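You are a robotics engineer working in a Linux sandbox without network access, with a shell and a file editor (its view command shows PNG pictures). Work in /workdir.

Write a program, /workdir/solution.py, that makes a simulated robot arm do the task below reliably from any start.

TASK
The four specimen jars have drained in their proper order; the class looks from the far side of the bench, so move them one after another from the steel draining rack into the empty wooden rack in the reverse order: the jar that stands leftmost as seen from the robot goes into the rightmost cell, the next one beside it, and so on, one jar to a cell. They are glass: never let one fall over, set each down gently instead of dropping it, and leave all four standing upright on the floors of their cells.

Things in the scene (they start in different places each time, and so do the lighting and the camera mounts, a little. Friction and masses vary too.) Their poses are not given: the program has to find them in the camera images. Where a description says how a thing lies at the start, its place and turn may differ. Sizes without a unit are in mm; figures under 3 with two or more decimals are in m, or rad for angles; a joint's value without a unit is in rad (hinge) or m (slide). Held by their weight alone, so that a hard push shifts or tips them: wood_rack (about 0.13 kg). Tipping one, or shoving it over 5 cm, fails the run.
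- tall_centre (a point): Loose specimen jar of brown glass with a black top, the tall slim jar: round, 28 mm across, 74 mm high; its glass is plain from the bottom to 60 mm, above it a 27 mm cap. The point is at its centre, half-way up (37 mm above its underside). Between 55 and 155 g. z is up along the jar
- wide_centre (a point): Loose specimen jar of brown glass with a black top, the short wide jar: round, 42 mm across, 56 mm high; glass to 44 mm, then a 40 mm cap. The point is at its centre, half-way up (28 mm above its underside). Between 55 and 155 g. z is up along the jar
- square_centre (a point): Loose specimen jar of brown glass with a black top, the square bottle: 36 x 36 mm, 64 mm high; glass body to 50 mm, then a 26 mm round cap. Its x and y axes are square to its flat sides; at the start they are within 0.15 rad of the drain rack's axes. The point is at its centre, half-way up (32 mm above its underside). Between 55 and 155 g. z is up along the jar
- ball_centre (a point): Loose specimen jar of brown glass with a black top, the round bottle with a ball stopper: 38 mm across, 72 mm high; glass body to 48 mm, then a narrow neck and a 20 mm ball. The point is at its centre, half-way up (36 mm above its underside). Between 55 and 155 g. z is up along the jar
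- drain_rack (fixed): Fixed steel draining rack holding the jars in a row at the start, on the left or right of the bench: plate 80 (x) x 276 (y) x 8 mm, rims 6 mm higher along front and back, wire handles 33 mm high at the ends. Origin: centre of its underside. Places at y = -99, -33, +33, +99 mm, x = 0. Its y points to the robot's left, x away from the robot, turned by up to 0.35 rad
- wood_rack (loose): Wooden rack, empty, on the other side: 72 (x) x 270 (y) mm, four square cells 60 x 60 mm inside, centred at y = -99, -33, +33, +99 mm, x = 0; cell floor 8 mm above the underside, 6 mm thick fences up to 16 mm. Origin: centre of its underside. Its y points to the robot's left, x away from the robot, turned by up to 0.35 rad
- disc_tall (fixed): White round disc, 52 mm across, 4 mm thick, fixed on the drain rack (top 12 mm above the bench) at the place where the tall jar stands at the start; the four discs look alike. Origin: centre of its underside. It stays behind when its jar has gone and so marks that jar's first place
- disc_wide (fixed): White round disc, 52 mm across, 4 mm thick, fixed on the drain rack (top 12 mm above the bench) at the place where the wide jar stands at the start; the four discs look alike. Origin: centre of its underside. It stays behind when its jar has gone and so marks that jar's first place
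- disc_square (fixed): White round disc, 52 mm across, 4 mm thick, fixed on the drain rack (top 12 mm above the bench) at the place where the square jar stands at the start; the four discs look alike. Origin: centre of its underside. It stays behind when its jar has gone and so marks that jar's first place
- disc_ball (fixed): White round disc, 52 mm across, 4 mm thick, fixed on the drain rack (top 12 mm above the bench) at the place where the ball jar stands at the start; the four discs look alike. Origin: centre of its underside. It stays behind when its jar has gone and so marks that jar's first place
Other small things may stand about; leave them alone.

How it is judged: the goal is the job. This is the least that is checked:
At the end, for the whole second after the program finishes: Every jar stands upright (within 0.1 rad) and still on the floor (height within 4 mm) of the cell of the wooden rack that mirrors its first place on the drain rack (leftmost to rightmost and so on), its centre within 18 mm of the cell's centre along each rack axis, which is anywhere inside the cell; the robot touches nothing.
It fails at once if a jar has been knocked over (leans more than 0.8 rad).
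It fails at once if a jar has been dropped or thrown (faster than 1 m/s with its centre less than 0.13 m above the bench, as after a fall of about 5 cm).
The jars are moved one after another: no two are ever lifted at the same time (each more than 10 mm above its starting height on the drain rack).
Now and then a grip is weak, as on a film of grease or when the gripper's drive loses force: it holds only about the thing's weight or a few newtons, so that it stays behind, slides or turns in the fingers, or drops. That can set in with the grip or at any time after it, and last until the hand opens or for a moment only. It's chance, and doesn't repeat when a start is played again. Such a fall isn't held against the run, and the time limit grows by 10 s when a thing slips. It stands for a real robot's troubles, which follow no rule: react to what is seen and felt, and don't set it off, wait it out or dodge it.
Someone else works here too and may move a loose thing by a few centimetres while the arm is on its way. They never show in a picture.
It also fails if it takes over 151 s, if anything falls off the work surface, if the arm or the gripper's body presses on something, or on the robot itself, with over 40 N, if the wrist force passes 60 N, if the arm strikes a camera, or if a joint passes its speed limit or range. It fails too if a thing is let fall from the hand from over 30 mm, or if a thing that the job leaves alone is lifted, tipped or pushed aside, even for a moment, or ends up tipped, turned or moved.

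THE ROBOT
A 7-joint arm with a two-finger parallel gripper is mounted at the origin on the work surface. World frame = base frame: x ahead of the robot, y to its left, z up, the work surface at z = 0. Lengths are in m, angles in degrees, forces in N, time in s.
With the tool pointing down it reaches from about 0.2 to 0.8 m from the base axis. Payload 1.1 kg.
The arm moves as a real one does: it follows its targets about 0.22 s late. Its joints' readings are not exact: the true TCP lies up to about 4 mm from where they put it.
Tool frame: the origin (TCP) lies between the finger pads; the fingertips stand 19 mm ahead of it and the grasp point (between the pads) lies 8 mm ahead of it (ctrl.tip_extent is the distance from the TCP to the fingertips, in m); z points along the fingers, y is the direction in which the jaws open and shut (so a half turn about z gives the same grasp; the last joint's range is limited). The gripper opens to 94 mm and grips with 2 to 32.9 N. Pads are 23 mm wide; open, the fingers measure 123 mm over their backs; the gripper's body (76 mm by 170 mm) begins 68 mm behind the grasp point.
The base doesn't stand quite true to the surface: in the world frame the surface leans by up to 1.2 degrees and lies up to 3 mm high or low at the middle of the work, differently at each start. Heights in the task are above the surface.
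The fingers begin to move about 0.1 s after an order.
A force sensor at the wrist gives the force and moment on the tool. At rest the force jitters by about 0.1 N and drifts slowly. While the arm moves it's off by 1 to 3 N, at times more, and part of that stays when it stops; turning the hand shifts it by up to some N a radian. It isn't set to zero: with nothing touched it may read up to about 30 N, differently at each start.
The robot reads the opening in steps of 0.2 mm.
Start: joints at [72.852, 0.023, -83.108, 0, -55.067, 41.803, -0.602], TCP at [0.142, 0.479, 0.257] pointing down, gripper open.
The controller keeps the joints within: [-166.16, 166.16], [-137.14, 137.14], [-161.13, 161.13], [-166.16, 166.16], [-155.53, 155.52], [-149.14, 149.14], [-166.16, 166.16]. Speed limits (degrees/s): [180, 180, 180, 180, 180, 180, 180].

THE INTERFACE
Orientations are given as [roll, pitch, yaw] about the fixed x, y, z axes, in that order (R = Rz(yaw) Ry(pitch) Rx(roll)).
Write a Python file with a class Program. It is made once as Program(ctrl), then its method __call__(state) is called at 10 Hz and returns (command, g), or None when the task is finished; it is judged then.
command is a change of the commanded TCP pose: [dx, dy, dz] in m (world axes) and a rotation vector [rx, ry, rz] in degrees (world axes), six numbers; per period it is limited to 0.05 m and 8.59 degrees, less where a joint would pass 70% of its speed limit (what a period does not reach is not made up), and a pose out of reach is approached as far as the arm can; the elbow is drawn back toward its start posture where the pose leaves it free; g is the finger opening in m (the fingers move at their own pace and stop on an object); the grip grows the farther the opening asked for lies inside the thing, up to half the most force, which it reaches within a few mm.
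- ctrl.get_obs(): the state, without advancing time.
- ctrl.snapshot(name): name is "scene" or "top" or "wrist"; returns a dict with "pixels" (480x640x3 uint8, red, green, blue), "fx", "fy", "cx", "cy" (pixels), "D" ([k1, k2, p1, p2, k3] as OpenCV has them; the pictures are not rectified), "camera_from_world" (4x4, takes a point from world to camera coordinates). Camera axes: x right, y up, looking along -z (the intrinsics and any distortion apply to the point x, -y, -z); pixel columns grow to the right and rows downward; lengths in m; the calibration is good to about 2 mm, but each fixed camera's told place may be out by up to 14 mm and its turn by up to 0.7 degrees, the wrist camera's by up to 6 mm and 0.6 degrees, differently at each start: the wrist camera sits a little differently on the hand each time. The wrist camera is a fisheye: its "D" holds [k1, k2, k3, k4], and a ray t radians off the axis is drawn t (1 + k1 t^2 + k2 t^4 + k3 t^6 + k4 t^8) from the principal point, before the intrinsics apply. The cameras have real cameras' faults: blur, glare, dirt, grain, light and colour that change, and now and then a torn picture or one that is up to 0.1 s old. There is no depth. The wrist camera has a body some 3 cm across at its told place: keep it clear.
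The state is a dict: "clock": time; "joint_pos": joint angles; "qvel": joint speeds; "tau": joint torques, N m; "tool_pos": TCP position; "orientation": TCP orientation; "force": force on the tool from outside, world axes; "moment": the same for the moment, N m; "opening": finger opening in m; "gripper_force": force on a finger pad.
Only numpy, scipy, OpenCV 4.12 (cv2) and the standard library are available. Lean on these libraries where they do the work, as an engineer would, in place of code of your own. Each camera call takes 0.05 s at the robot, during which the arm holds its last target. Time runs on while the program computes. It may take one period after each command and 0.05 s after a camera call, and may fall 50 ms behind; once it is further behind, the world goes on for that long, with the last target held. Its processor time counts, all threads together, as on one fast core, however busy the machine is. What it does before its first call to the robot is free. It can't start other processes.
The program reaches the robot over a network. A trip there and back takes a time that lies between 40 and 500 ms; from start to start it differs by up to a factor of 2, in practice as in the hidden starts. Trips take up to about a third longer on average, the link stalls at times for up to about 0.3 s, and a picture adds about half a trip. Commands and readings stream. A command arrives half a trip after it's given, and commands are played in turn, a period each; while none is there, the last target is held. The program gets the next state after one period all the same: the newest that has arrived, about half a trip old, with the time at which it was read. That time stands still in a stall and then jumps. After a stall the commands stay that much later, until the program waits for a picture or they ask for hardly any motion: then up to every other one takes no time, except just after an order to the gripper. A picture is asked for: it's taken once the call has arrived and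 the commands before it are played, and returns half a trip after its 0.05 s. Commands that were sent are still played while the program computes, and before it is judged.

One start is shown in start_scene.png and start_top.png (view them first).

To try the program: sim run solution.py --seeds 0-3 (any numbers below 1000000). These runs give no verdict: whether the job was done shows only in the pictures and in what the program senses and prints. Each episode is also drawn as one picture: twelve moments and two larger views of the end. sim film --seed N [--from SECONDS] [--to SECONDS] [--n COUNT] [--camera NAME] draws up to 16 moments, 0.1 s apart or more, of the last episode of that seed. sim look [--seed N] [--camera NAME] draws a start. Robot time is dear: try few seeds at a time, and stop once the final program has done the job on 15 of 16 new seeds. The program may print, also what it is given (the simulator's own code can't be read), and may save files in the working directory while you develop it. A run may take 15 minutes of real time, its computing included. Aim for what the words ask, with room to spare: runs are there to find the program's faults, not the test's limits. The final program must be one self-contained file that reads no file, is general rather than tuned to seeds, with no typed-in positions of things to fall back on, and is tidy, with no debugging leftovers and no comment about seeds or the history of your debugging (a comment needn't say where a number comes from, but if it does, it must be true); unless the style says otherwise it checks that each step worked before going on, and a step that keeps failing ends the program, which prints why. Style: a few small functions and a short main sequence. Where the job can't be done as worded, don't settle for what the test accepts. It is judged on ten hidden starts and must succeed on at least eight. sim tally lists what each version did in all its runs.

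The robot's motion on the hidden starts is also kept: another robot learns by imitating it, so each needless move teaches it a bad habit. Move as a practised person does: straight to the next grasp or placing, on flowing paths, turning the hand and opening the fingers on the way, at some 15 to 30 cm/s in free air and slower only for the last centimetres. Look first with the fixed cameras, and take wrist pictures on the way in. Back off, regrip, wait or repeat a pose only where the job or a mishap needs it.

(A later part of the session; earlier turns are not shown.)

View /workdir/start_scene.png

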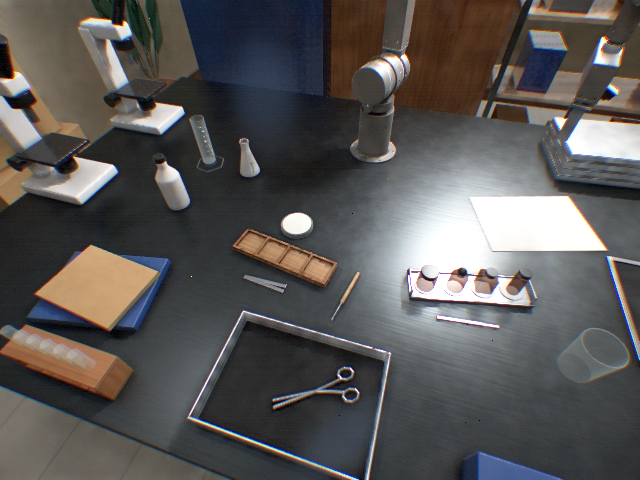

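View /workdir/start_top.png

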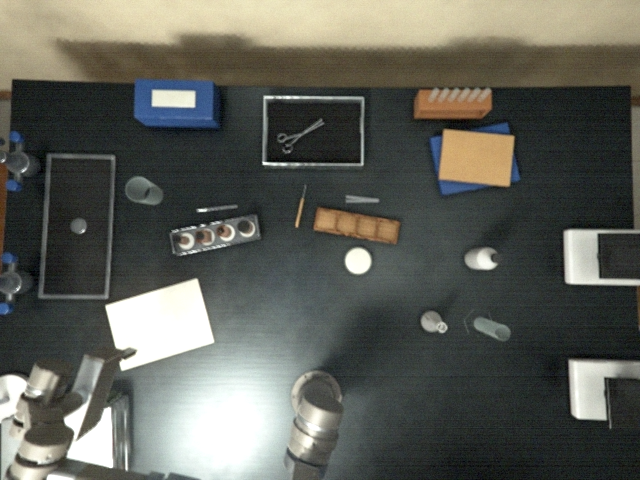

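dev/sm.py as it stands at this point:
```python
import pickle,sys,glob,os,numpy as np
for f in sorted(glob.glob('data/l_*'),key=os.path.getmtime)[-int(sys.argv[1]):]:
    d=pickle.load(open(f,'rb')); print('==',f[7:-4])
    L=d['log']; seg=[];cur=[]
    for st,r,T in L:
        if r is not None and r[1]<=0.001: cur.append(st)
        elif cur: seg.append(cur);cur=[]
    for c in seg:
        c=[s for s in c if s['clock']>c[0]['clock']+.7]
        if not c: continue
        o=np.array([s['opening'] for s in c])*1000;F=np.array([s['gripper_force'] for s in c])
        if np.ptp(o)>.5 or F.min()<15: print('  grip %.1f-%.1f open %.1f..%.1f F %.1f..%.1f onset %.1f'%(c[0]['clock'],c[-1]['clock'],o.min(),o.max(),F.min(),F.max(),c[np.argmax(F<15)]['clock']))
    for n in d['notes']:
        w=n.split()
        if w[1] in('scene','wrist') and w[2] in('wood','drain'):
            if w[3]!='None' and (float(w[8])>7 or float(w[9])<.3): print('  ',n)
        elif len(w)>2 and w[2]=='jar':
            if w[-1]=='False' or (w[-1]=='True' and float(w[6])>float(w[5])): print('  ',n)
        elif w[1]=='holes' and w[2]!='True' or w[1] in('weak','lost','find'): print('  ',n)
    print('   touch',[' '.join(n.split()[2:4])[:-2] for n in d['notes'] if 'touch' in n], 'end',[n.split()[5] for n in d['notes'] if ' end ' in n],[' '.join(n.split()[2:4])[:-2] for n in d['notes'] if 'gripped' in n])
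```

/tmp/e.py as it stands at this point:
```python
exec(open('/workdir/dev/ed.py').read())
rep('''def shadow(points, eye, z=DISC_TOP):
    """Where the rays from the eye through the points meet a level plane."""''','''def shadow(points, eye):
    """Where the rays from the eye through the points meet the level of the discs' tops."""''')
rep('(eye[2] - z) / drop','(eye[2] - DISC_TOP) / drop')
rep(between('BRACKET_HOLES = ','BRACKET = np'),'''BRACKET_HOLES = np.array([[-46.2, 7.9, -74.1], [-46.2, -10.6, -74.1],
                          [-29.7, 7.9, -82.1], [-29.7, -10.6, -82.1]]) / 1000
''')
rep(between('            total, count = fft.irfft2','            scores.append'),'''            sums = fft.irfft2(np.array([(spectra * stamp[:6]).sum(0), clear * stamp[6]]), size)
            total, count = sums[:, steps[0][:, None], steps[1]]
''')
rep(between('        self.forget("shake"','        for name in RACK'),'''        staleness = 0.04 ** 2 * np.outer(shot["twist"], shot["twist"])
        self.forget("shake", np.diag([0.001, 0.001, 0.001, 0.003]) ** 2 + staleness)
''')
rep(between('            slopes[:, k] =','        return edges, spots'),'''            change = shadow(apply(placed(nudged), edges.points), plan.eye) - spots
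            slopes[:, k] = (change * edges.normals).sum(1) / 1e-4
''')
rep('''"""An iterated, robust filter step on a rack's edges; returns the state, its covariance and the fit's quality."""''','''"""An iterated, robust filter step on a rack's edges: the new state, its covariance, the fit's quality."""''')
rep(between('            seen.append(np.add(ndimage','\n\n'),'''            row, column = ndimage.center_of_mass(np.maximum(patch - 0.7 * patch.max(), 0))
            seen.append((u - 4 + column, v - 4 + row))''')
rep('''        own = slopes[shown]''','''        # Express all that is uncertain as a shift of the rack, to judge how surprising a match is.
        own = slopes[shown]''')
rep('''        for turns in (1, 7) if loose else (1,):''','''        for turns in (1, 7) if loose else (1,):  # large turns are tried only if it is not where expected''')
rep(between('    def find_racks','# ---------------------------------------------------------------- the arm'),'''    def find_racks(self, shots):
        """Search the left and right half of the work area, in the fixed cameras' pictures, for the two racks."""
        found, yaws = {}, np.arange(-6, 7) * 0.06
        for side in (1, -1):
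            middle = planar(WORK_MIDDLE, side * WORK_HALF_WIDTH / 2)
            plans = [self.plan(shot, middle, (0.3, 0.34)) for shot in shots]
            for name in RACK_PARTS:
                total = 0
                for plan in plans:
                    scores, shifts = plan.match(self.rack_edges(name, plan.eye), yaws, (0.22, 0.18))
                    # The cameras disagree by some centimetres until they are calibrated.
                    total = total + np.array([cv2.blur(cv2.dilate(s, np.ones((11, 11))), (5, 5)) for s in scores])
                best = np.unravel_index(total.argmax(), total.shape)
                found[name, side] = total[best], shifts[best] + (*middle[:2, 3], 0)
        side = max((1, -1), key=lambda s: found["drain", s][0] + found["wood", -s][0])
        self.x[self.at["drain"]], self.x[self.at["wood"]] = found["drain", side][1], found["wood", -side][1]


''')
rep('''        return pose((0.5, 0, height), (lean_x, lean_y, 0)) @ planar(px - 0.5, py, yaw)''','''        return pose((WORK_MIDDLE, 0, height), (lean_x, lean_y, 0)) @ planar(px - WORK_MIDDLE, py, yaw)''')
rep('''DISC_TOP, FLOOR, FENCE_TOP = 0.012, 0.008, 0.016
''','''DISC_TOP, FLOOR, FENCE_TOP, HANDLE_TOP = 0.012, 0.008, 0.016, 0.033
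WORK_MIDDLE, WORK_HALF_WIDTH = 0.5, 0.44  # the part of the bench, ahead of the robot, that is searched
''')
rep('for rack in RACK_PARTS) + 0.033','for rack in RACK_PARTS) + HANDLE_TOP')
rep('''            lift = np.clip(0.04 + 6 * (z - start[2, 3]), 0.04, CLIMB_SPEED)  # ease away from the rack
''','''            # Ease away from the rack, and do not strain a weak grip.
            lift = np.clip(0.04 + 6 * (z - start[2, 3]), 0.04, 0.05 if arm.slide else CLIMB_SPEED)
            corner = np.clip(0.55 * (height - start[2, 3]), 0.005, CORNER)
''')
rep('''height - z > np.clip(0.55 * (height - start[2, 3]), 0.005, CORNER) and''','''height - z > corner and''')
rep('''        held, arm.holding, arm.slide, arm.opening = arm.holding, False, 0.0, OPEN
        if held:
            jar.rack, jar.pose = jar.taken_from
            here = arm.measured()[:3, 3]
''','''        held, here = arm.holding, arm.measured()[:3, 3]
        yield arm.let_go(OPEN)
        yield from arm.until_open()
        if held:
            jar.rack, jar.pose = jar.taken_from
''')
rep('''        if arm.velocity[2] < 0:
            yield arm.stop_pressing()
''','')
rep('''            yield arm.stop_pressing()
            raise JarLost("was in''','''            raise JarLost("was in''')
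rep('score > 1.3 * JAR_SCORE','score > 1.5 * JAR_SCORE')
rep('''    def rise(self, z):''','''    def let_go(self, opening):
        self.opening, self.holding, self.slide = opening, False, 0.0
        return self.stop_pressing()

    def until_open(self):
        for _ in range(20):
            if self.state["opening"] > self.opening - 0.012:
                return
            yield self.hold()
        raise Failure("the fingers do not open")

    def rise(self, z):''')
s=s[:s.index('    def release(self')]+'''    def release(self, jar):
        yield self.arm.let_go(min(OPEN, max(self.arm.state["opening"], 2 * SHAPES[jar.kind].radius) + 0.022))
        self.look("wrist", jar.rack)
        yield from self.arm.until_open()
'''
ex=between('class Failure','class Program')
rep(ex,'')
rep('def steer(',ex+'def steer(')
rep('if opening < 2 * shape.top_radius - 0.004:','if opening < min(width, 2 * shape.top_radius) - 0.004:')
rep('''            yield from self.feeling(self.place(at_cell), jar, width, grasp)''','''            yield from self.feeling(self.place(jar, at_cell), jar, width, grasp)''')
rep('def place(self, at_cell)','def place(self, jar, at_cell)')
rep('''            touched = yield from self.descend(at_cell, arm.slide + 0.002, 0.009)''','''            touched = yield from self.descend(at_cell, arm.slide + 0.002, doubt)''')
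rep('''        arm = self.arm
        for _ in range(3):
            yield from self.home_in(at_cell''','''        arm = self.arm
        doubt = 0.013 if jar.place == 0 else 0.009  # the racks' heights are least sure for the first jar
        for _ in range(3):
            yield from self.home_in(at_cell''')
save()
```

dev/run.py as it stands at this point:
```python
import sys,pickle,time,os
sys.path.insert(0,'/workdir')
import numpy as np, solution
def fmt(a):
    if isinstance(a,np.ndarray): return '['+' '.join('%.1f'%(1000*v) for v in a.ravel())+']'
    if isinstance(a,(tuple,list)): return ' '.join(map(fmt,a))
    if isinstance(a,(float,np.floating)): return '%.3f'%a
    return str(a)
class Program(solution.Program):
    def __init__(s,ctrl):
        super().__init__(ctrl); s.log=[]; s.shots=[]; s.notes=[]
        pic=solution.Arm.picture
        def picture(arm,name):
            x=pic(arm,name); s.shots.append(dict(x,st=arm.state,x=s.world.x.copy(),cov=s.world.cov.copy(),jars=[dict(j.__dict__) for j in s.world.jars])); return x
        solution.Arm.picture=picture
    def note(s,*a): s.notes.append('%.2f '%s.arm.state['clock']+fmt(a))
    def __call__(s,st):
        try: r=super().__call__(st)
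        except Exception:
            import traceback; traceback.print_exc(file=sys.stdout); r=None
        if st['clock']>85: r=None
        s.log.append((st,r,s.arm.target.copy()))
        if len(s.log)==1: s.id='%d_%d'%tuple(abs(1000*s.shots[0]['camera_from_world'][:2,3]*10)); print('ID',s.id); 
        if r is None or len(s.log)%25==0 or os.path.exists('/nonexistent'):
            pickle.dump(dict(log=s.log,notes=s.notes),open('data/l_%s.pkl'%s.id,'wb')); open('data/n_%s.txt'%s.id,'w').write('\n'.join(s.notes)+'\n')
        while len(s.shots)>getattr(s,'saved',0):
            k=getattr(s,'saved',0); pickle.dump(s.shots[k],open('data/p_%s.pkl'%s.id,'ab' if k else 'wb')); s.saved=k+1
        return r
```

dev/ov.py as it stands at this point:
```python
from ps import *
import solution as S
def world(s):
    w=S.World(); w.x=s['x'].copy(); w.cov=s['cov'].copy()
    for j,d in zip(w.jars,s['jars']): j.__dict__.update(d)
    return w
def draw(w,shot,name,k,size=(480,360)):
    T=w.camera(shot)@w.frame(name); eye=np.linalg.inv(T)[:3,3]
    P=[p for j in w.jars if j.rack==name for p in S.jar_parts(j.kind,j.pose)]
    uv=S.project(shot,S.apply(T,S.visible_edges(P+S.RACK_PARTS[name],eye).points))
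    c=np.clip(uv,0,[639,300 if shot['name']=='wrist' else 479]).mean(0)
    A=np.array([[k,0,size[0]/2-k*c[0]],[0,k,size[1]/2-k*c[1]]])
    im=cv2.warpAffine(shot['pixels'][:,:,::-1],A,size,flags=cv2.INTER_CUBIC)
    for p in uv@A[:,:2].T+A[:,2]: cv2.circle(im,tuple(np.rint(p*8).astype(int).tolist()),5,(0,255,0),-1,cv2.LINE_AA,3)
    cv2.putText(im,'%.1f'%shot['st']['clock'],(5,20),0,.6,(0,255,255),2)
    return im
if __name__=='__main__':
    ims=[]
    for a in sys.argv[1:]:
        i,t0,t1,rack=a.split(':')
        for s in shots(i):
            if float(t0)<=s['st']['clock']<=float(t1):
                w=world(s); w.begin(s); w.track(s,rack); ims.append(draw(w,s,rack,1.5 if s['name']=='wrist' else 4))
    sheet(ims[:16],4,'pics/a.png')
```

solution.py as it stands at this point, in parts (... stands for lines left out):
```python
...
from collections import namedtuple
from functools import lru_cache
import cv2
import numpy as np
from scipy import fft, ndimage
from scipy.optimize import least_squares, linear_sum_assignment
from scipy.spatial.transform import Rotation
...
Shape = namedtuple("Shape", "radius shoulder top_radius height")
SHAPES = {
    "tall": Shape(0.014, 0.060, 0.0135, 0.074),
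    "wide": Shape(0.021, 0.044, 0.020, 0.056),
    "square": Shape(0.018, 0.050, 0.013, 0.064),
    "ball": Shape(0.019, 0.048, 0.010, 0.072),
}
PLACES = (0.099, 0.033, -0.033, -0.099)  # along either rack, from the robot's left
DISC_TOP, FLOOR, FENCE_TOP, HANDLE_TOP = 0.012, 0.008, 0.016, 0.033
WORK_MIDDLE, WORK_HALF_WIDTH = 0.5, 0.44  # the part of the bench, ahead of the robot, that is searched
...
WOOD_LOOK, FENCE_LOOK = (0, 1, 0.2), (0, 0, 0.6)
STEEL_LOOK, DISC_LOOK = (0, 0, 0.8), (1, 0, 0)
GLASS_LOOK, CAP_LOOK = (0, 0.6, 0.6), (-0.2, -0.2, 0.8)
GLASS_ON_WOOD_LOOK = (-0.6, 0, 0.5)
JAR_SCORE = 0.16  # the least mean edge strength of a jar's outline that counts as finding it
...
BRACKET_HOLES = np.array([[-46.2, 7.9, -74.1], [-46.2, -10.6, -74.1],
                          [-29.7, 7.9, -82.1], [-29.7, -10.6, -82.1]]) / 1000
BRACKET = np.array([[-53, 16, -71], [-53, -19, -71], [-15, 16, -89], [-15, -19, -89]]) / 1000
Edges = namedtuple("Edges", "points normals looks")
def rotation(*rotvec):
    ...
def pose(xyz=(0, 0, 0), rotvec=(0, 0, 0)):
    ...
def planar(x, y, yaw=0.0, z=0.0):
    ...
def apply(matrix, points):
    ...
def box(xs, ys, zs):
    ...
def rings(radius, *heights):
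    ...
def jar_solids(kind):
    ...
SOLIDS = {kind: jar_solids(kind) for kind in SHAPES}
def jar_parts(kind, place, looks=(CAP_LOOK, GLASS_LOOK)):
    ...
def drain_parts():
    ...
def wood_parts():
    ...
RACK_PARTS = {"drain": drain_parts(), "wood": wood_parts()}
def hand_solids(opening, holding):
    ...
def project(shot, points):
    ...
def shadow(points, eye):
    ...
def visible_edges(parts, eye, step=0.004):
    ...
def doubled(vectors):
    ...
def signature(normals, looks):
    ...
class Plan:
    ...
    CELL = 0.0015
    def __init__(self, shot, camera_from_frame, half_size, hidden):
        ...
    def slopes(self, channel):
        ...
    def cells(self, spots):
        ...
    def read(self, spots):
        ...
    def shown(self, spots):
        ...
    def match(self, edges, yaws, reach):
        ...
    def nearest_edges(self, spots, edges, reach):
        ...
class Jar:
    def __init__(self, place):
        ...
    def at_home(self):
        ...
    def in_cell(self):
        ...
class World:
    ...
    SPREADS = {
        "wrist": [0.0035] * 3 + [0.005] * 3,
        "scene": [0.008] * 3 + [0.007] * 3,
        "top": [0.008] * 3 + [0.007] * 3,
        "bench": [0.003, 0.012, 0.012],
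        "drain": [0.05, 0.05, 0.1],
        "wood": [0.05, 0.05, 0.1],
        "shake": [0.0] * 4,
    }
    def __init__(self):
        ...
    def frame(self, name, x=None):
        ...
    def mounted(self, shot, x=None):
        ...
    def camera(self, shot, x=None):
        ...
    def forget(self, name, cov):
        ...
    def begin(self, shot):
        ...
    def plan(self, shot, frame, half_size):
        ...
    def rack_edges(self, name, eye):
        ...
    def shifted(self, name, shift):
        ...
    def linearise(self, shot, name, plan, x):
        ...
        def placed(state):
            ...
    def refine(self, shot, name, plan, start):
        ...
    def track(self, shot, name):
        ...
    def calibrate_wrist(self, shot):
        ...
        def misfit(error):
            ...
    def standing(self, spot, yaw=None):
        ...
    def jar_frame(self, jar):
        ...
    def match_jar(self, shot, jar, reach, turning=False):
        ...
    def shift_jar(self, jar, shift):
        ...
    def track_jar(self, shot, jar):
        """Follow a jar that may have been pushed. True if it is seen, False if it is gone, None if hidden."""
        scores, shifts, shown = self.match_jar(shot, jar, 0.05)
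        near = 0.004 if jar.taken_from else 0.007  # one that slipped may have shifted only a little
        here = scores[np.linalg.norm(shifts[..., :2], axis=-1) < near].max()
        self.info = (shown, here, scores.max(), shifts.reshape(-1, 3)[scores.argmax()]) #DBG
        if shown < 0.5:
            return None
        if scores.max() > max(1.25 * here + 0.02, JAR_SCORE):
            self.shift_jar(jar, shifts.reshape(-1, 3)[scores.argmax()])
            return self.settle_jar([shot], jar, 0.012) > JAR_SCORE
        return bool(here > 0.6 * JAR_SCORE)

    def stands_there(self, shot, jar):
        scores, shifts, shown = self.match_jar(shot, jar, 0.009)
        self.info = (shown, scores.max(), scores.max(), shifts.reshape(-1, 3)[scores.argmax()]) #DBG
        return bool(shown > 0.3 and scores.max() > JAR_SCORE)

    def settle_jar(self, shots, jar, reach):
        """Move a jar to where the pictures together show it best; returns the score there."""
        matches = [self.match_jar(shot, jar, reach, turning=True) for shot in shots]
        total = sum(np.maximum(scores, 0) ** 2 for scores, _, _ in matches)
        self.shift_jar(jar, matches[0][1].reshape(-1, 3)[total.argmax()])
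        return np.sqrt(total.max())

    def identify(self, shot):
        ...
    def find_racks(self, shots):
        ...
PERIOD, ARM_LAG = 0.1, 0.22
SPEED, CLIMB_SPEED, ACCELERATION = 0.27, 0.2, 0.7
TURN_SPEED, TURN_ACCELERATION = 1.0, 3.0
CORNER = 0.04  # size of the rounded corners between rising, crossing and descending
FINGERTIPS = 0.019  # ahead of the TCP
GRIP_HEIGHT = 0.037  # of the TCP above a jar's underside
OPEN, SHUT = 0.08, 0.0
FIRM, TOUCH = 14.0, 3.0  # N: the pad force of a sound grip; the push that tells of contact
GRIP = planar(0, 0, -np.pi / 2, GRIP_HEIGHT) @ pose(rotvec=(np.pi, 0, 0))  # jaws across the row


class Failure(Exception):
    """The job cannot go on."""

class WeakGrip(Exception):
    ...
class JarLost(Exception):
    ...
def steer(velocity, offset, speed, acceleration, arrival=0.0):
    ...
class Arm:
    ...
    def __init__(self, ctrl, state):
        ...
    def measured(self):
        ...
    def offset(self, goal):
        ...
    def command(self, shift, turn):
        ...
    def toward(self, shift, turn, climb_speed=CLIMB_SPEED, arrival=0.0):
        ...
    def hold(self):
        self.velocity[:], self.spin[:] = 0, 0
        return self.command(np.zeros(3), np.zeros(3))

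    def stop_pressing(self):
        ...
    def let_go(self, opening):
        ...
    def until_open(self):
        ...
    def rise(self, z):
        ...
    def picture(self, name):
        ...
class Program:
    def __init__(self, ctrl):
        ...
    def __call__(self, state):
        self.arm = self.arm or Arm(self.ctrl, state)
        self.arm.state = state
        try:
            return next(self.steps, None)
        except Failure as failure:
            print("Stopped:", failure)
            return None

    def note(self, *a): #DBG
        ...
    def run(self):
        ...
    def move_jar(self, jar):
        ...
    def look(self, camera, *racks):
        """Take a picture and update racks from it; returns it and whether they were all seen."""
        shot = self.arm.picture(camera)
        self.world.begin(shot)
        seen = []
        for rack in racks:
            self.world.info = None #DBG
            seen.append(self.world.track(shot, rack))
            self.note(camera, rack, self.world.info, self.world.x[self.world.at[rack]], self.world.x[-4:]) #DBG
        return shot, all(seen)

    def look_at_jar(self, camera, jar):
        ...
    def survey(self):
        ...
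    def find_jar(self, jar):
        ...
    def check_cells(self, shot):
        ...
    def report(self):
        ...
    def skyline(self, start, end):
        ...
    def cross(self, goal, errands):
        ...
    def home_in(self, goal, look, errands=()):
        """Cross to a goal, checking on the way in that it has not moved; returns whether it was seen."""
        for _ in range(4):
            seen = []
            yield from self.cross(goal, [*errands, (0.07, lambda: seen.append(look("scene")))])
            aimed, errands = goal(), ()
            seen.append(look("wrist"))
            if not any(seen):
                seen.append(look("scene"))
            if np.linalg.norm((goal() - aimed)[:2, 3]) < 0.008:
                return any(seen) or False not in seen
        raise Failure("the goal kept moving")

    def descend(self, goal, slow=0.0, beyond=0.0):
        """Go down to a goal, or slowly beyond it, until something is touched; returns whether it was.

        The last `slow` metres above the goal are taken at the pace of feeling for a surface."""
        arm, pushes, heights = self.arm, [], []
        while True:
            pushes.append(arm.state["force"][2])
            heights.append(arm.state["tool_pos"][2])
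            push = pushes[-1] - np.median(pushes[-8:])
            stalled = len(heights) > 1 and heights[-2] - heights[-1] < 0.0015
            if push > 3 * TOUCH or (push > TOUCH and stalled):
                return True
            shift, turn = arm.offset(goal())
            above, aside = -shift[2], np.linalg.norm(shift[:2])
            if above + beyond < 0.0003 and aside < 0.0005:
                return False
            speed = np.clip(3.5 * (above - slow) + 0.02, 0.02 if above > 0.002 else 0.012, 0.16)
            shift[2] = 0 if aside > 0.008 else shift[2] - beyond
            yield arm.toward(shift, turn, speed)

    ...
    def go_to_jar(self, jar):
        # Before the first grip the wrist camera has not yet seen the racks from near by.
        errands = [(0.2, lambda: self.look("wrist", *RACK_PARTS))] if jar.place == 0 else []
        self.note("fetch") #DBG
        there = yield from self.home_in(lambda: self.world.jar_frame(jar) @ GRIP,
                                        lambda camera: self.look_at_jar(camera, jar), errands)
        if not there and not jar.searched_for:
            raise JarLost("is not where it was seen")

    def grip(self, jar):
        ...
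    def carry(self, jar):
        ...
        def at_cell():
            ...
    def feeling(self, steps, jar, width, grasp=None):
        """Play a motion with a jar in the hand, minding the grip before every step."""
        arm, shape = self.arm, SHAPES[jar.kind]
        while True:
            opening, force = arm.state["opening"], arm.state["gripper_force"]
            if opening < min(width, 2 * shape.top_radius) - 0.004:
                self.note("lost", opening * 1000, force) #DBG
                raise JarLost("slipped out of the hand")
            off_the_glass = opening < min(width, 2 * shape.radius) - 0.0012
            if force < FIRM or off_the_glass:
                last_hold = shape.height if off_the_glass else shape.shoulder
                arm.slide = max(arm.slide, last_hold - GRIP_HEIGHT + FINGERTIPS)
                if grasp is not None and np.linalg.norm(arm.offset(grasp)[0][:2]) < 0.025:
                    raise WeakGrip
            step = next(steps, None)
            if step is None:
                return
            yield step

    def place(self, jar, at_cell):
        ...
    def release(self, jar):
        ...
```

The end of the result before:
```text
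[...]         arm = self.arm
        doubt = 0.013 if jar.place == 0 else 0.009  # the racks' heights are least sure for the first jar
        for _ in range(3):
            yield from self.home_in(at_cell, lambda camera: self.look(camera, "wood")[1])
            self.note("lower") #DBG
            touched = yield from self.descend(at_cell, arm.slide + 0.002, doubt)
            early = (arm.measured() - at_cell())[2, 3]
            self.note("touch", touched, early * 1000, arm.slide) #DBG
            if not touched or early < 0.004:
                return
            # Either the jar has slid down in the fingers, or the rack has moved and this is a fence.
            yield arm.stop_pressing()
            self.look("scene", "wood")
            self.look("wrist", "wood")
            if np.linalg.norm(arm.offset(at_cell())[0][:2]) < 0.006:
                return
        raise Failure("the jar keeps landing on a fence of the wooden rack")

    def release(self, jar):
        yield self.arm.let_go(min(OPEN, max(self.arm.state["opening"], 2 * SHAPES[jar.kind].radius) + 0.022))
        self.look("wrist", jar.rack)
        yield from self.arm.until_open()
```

```bash
cd /workdir; cat > /tmp/e.py <<'E'
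exec(open('/workdir/dev/ed.py').read())
rep('FIRM, TOUCH = 14.0, 3.0  # N: the pad force of a sound grip; the push that tells of contact','''FIRM = 14.0  # N, the least pad force of a sound grip
TOUCH, BUMP = 2.0, 7.0  # N, the upward push that tells of contact when creeping and at any speed''')
rep(between('        arm, pushes, heights','            shift, turn = arm.offset(goal())'),'''        arm, pushes, last = self.arm, [], self.arm.state
        while True:
            now = arm.state
            pushes.append(now["force"][2])
            push = pushes[-1] - np.median(pushes[-8:])
            creeping = last["tool_pos"][2] - now["tool_pos"][2] < 0.016 * (now["clock"] - last["clock"])
            if push > (TOUCH if creeping else BUMP):
                return True
            last = now
''')
rep('2 * shape.radius) - 0.0012','2 * shape.radius) - 0.0007')
rep('''returns whether it was seen."""
        for _ in range(4):''','''returns False if it is plainly gone."""
        for _ in range(4):''')
rep('''        self.hold()
        ahead =''','''        self.velocity[:], self.spin[:] = 0, 0
        ahead =''')
save()
E
python3 /tmp/e.py; echo "{0:'lift',1:'cell',2:'lift',3:'slid'}" > dev/fault.txt; sim run dev/fault.py --seeds 18-19 | grep -v -E "printed|drawn"; python3 dev/sm.py 2
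```

```text
seed 18: ran (48.11 s, 0.62 s of it while the program computed)
  peaks (forces smoothed over 0.04 s; joint_speed as a share of its limit): {'wrist_N': 33.12, 'joint_speed': 0.21}
    ID 1737_3322
    FAULT lift square 6.1
    The square jar slipped out of the hand: looking for it.
    The grip on the ball jar was weak: gripping again.
    FAULT cell ball 21.8
    The ball jar slipped out of the hand: looking for it.
    FAULT lift tall 28.6
    The tall jar slipped out of the hand: looking for it.
    FAULT slid wide 39.3
    The square jar was set in cell 4 from the left: seen standing there.
    The ball jar was set in cell 3 from the left: seen standing there.
    The tall jar was set in cell 2 from the left: seen standing there.
    The wide jar was set in cell 1 from the left: seen standing there.
seed 19: ran (41.65 s, 0.38 s of it while the program computed)
  peaks (forces smoothed over 0.04 s; joint_speed as a share of its limit): {'wrist_N': 32.33, 'joint_speed': 0.27}
    ID 1605_3067
    FAULT lift square 5.5
    The square jar slipped out of the hand: looking for it.
    FAULT cell tall 17.8
    The tall jar slipped out of the hand: looking for it.
    FAULT lift wide 23.7
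    The wide jar slipped out of the hand: looking for it.
    FAULT slid ball 33.5
    The square jar was set in cell 4 from the left: NOT confirmed by the camera.
    The tall jar was set in cell 3 from the left: seen standing there.
    The wide jar was set in cell 2 from the left: seen standing there.
    The ball jar was set in cell 1 from the left: seen standing there.
2 run
== 1605_3067
  grip 8.8-11.4 open 44.8..45.0 F 14.3..18.2 onset 8.8
   5.85 lost 1.000 0.000
   6.47 scene jar square 0.853 0.076 0.222 [3.0 15.0 0.0] True
   13.47 end jar square 1.000 0.109 0.109 [0.0 0.0 0.0] False
   18.12 lost 1.000 0.000
   20.17 find 0.439 wood [0.5 -29.3 8.0]
   21.78 end jar square 1.000 0.106 0.106 [3.0 0.0 0.0] False
   24.02 lost 1.000 0.000
   24.43 scene jar wide 0.971 0.241 0.275 [-6.0 0.0 0.0] True
   24.43 end jar square 1.000 0.114 0.114 [6.0 0.0 0.0] False
   33.23 end jar square 1.000 0.102 0.102 [3.0 0.0 0.0] False
   40.33 end jar square 1.000 0.107 0.107 [3.0 0.0 0.0] False
   touch ['True -1.0', 'True -1.1', 'True 20.3'] end ['0.109', '0.106', '0.230', '0.114', '0.102', '0.248', '0.107', '0.245'] ['square 35.9', 'square 45.0', 'tall 27.5', 'wide 41.6', 'wide 41.6', 'ball 37.3']
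== 1737_3322
  grip 16.6-17.4 open 37.6..37.8 F 8.3..16.5 onset 16.6
   6.40 lost 1.000 0.000
   7.08 scene jar square 0.959 0.156 0.269 [-3.0 -9.0 0.0] True
   16.54 weak 37.788 9.782
   22.07 lost 1.000 0.000
   24.18 find 0.533 wood [3.4 -32.9 8.0]
   28.87 lost 1.000 0.000
   29.41 scene jar tall 1.000 0.163 0.304 [-6.0 3.0 0.0] True
   touch ['True 0.7', 'True 0.2', 'True 17.6'] end ['0.228', '0.330', '0.280', '0.286'] ['square 36.9', 'square 38.1', 'ball 37.5', 'ball 37.5', 'tall 27.5', 'tall 27.5', 'wide 41.2']
```

```bash
cd /workdir; python3 dev/ov.py 1605_3067:4.5:9:drain 1605_3067:9.5:25:wood; grep -E "^[5-9]\." data/n_1605_3067.txt
```

View /workdir/pics/a.png

```text
5.05 wrist drain None [509.9 -191.8 -307.4] [0.0 0.0 0.0 0.0]
5.05 wrist wood 118 0.372 [-3.0 3.0 0.0] 0.828 0.557 [518.8 226.8 26.1] [0.3 -0.2 -0.2 -0.5]
5.25 gripped square 35.979 16.323
5.85 lost 1.000 0.000
6.25 fetch
6.37 wrist drain 69 0.238 [0.0 -3.0 0.0] 0.705 0.342 [507.2 -191.1 -308.9] [0.3 0.5 -0.2 -0.1]
6.37 wrist wood 224 0.368 [0.0 0.0 0.0] 0.000 0.539 [519.0 226.5 25.4] [0.2 0.3 -0.5 0.2]
6.47 scene drain 388 0.286 [0.0 0.0 0.0] 0.000 0.445 [507.2 -191.4 -308.3] [0.0 0.0 0.0 0.0]
6.47 scene jar square 0.853 0.076 0.222 [3.0 15.0 0.0] True
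7.19 wrist drain None [507.2 -191.4 -308.3] [0.0 0.0 0.0 0.0]
7.19 wrist jar square 0.223 0.143 0.177 [6.0 -3.0 0.0] None
7.19 descend
8.30 wrist drain None [507.2 -191.4 -308.3] [0.0 0.0 0.0 0.0]
8.30 wrist wood 80 0.365 [0.0 3.0 0.0] 0.772 0.530 [518.7 226.2 25.2] [0.2 -0.0 -0.8 -0.3]
8.50 gripped square 45.024 14.263
9.92 scene wood 416 0.397 [0.0 0.0 0.0] 0.000 0.508 [518.8 226.1 25.7] [0.0 0.0 0.0 0.0]
```

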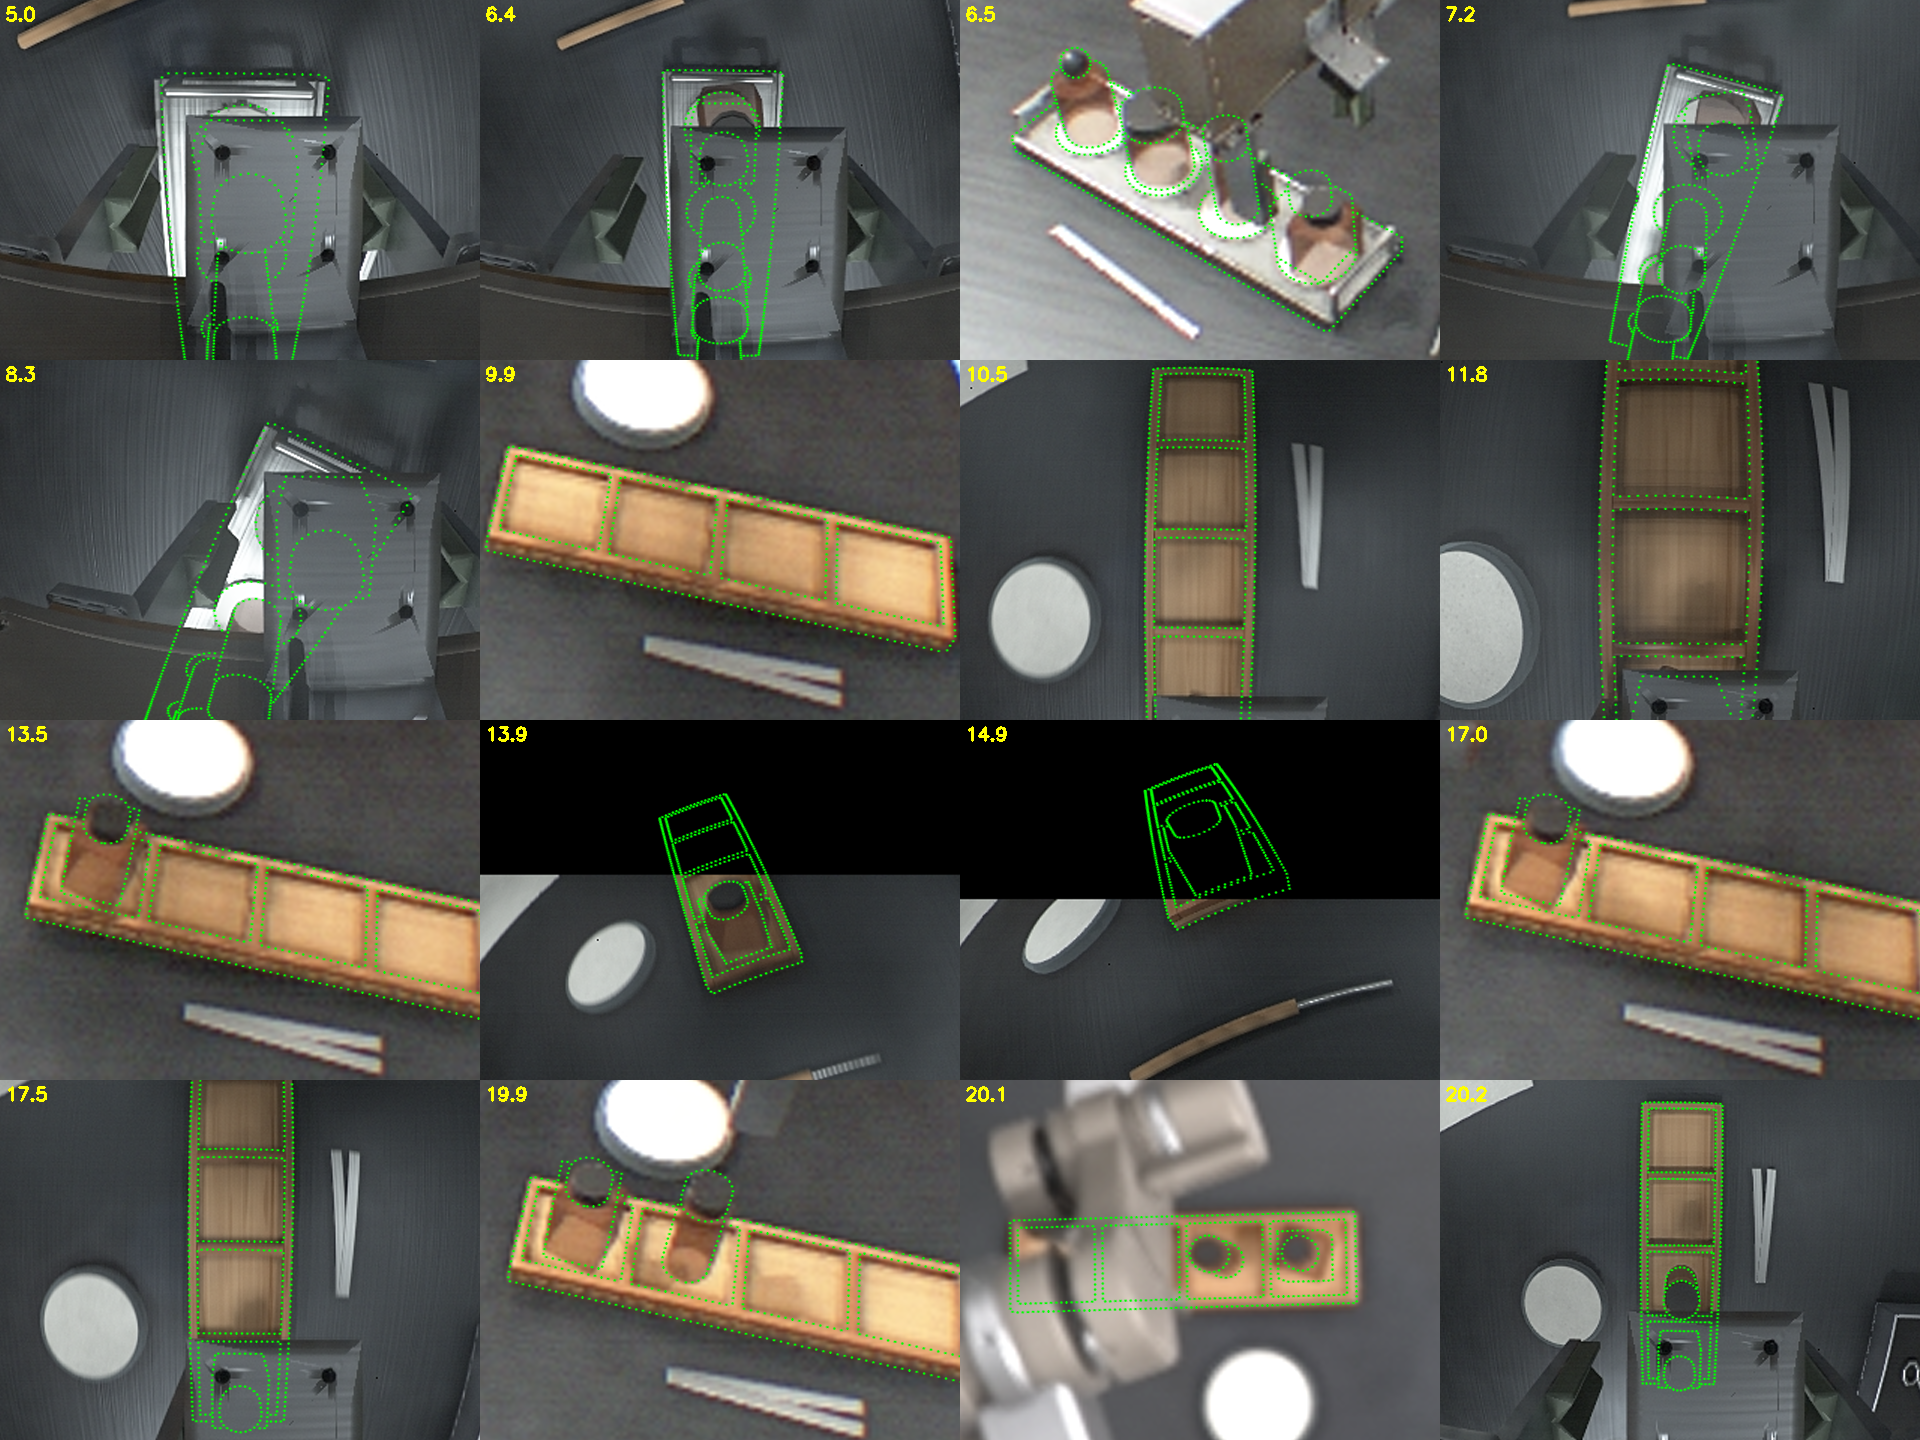

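```bash
cd /workdir; cat > /tmp/e.py <<'E'
exec(open('/workdir/dev/ed.py').read())
rep('''        total = sum(np.maximum(scores, 0) ** 2 for scores, _, _ in matches)
        self.shift_jar(jar, matches[0][1].reshape(-1, 3)[total.argmax()])
        return np.sqrt(total.max())''','''        total = np.sqrt(sum(np.maximum(scores, 0) ** 2 for scores, _, _ in matches))
        shifts = matches[0][1]
        best = (total * (1 - 0.6 * abs(shifts[..., 2]))).argmax()  # a turn needs clear evidence
        self.shift_jar(jar, shifts.reshape(-1, 3)[best])
        return total.flat[best]''')
rep('''        scores, shifts, shown = self.match_jar(shot, jar, 0.009)''','''        scores, shifts, shown = self.match_jar(shot, jar, 0.009, turning=True)''')
rep('''        errands = [(0.2, lambda: self.look("wrist", *RACK_PARTS))] if jar.place == 0 else []''','''        first = jar.place == 0 and not jar.taken_from
        errands = [(0.2, lambda: self.look("wrist", *RACK_PARTS))] if first else []''')
save()
E
python3 /tmp/e.py; cp solution.py dev/sol_dbg.py; sed -i 's/import numpy as np, solution$/sys.path.insert(0,"\/workdir\/dev"); import numpy as np, sol_dbg as solution/' dev/run.py; sed -i 's/solution as S/sol_dbg as S/' dev/fault.py dev/ov.py
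cat > dev/strip.py <<'E'
import re
s=''.join(l for l in open('/workdir/dev/sol_dbg.py') if '#DBG' not in l)
s=s.replace('            return None\n\n\n    def run','            return None\n\n    def run')
s=s.replace('scores, shifts, shown = self.match_jar(shot, jar, 0.009','scores, _, shown = self.match_jar(shot, jar, 0.009')
s=s.replace('''        seen = []
        for rack in racks:
            seen.append(self.world.track(shot, rack))
        return shot, all(seen)''','''        return shot, all([self.world.track(shot, rack) for rack in racks])''')
open('/workdir/solution.py','w').write(s)
E
python3 dev/strip.py; grep -n -E "note|DBG|\.info\b" solution.py; awk 'length>120' solution.py; wc -l solution.py; sim run solution.py --seeds 200-207 | grep -v -E "printed|drawn" | sed 's/peaks.*limit)://; s/jar was set in cell//; s/from the left//'
```

```text
921 solution.py
seed 200: ran (34.48 s, 0.96 s of it while the program computed)
   {'wrist_N': 11.38, 'joint_speed': 0.21}
    The ball  4 : seen standing there.
    The wide  3 : seen standing there.
    The tall  2 : seen standing there.
    The square  1 : seen standing there.
seed 201: ran (37.65 s, 0.88 s of it while the program computed)
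   {'wrist_N': 16.17, 'joint_speed': 0.36}
    The ball  4 : seen standing there.
    The wide  3 : seen standing there.
    The square  2 : seen standing there.
    The tall  1 : seen standing there.
seed 202: ran (39.23 s, 0.91 s of it while the program computed)
   {'wrist_N': 21.14, 'joint_speed': 0.41}
    The grip on the tall jar was weak: gripping again.
    The tall  4 : seen standing there.
    The ball  3 : seen standing there.
    The wide  2 : seen standing there.
    The square  1 : seen standing there.
seed 203: ran (35.63 s, 1.07 s of it while the program computed)
   {'wrist_N': 27.43, 'joint_speed': 0.23}
    The wide  4 : seen standing there.
    The square  3 : seen standing there.
    The ball  2 : seen standing there.
    The tall  1 : seen standing there.
seed 204: ran (37.39 s, 0.56 s of it while the program computed)
   {'wrist_N': 17.75, 'joint_speed': 0.18}
    The grip on the tall jar was weak: gripping again.
    The grip on the tall jar was weak: gripping again.
    The square  4 : seen standing there.
    The tall  3 : seen standing there.
    The ball  2 : seen standing there.
    The wide  1 : seen standing there.
seed 205: ran (36.26 s, 0.54 s of it while the program computed)
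   {'wrist_N': 13.18, 'joint_speed': 0.17}
    The ball  4 : seen standing there.
    The tall  3 : seen standing there.
    The square  2 : seen standing there.
    The wide  1 : seen standing there.
seed 206: ran (34.35 s, 0.47 s of it while the program computed)
   {'wrist_N': 15.28, 'joint_speed': 0.38}
    The ball  4 : seen standing there.
    The tall  3 : seen standing there.
    The square  2 : seen standing there.
    The wide  1 : seen standing there.
seed 207: ran (39.46 s, 1.07 s of it while the program computed)
   {'wrist_N': 10.94, 'joint_speed': 0.36}
    The tall  4 : seen standing there.
    The ball  3 : seen standing there.
    The square  2 : seen standing there.
    The wide  1 : seen standing there.
8 run
```

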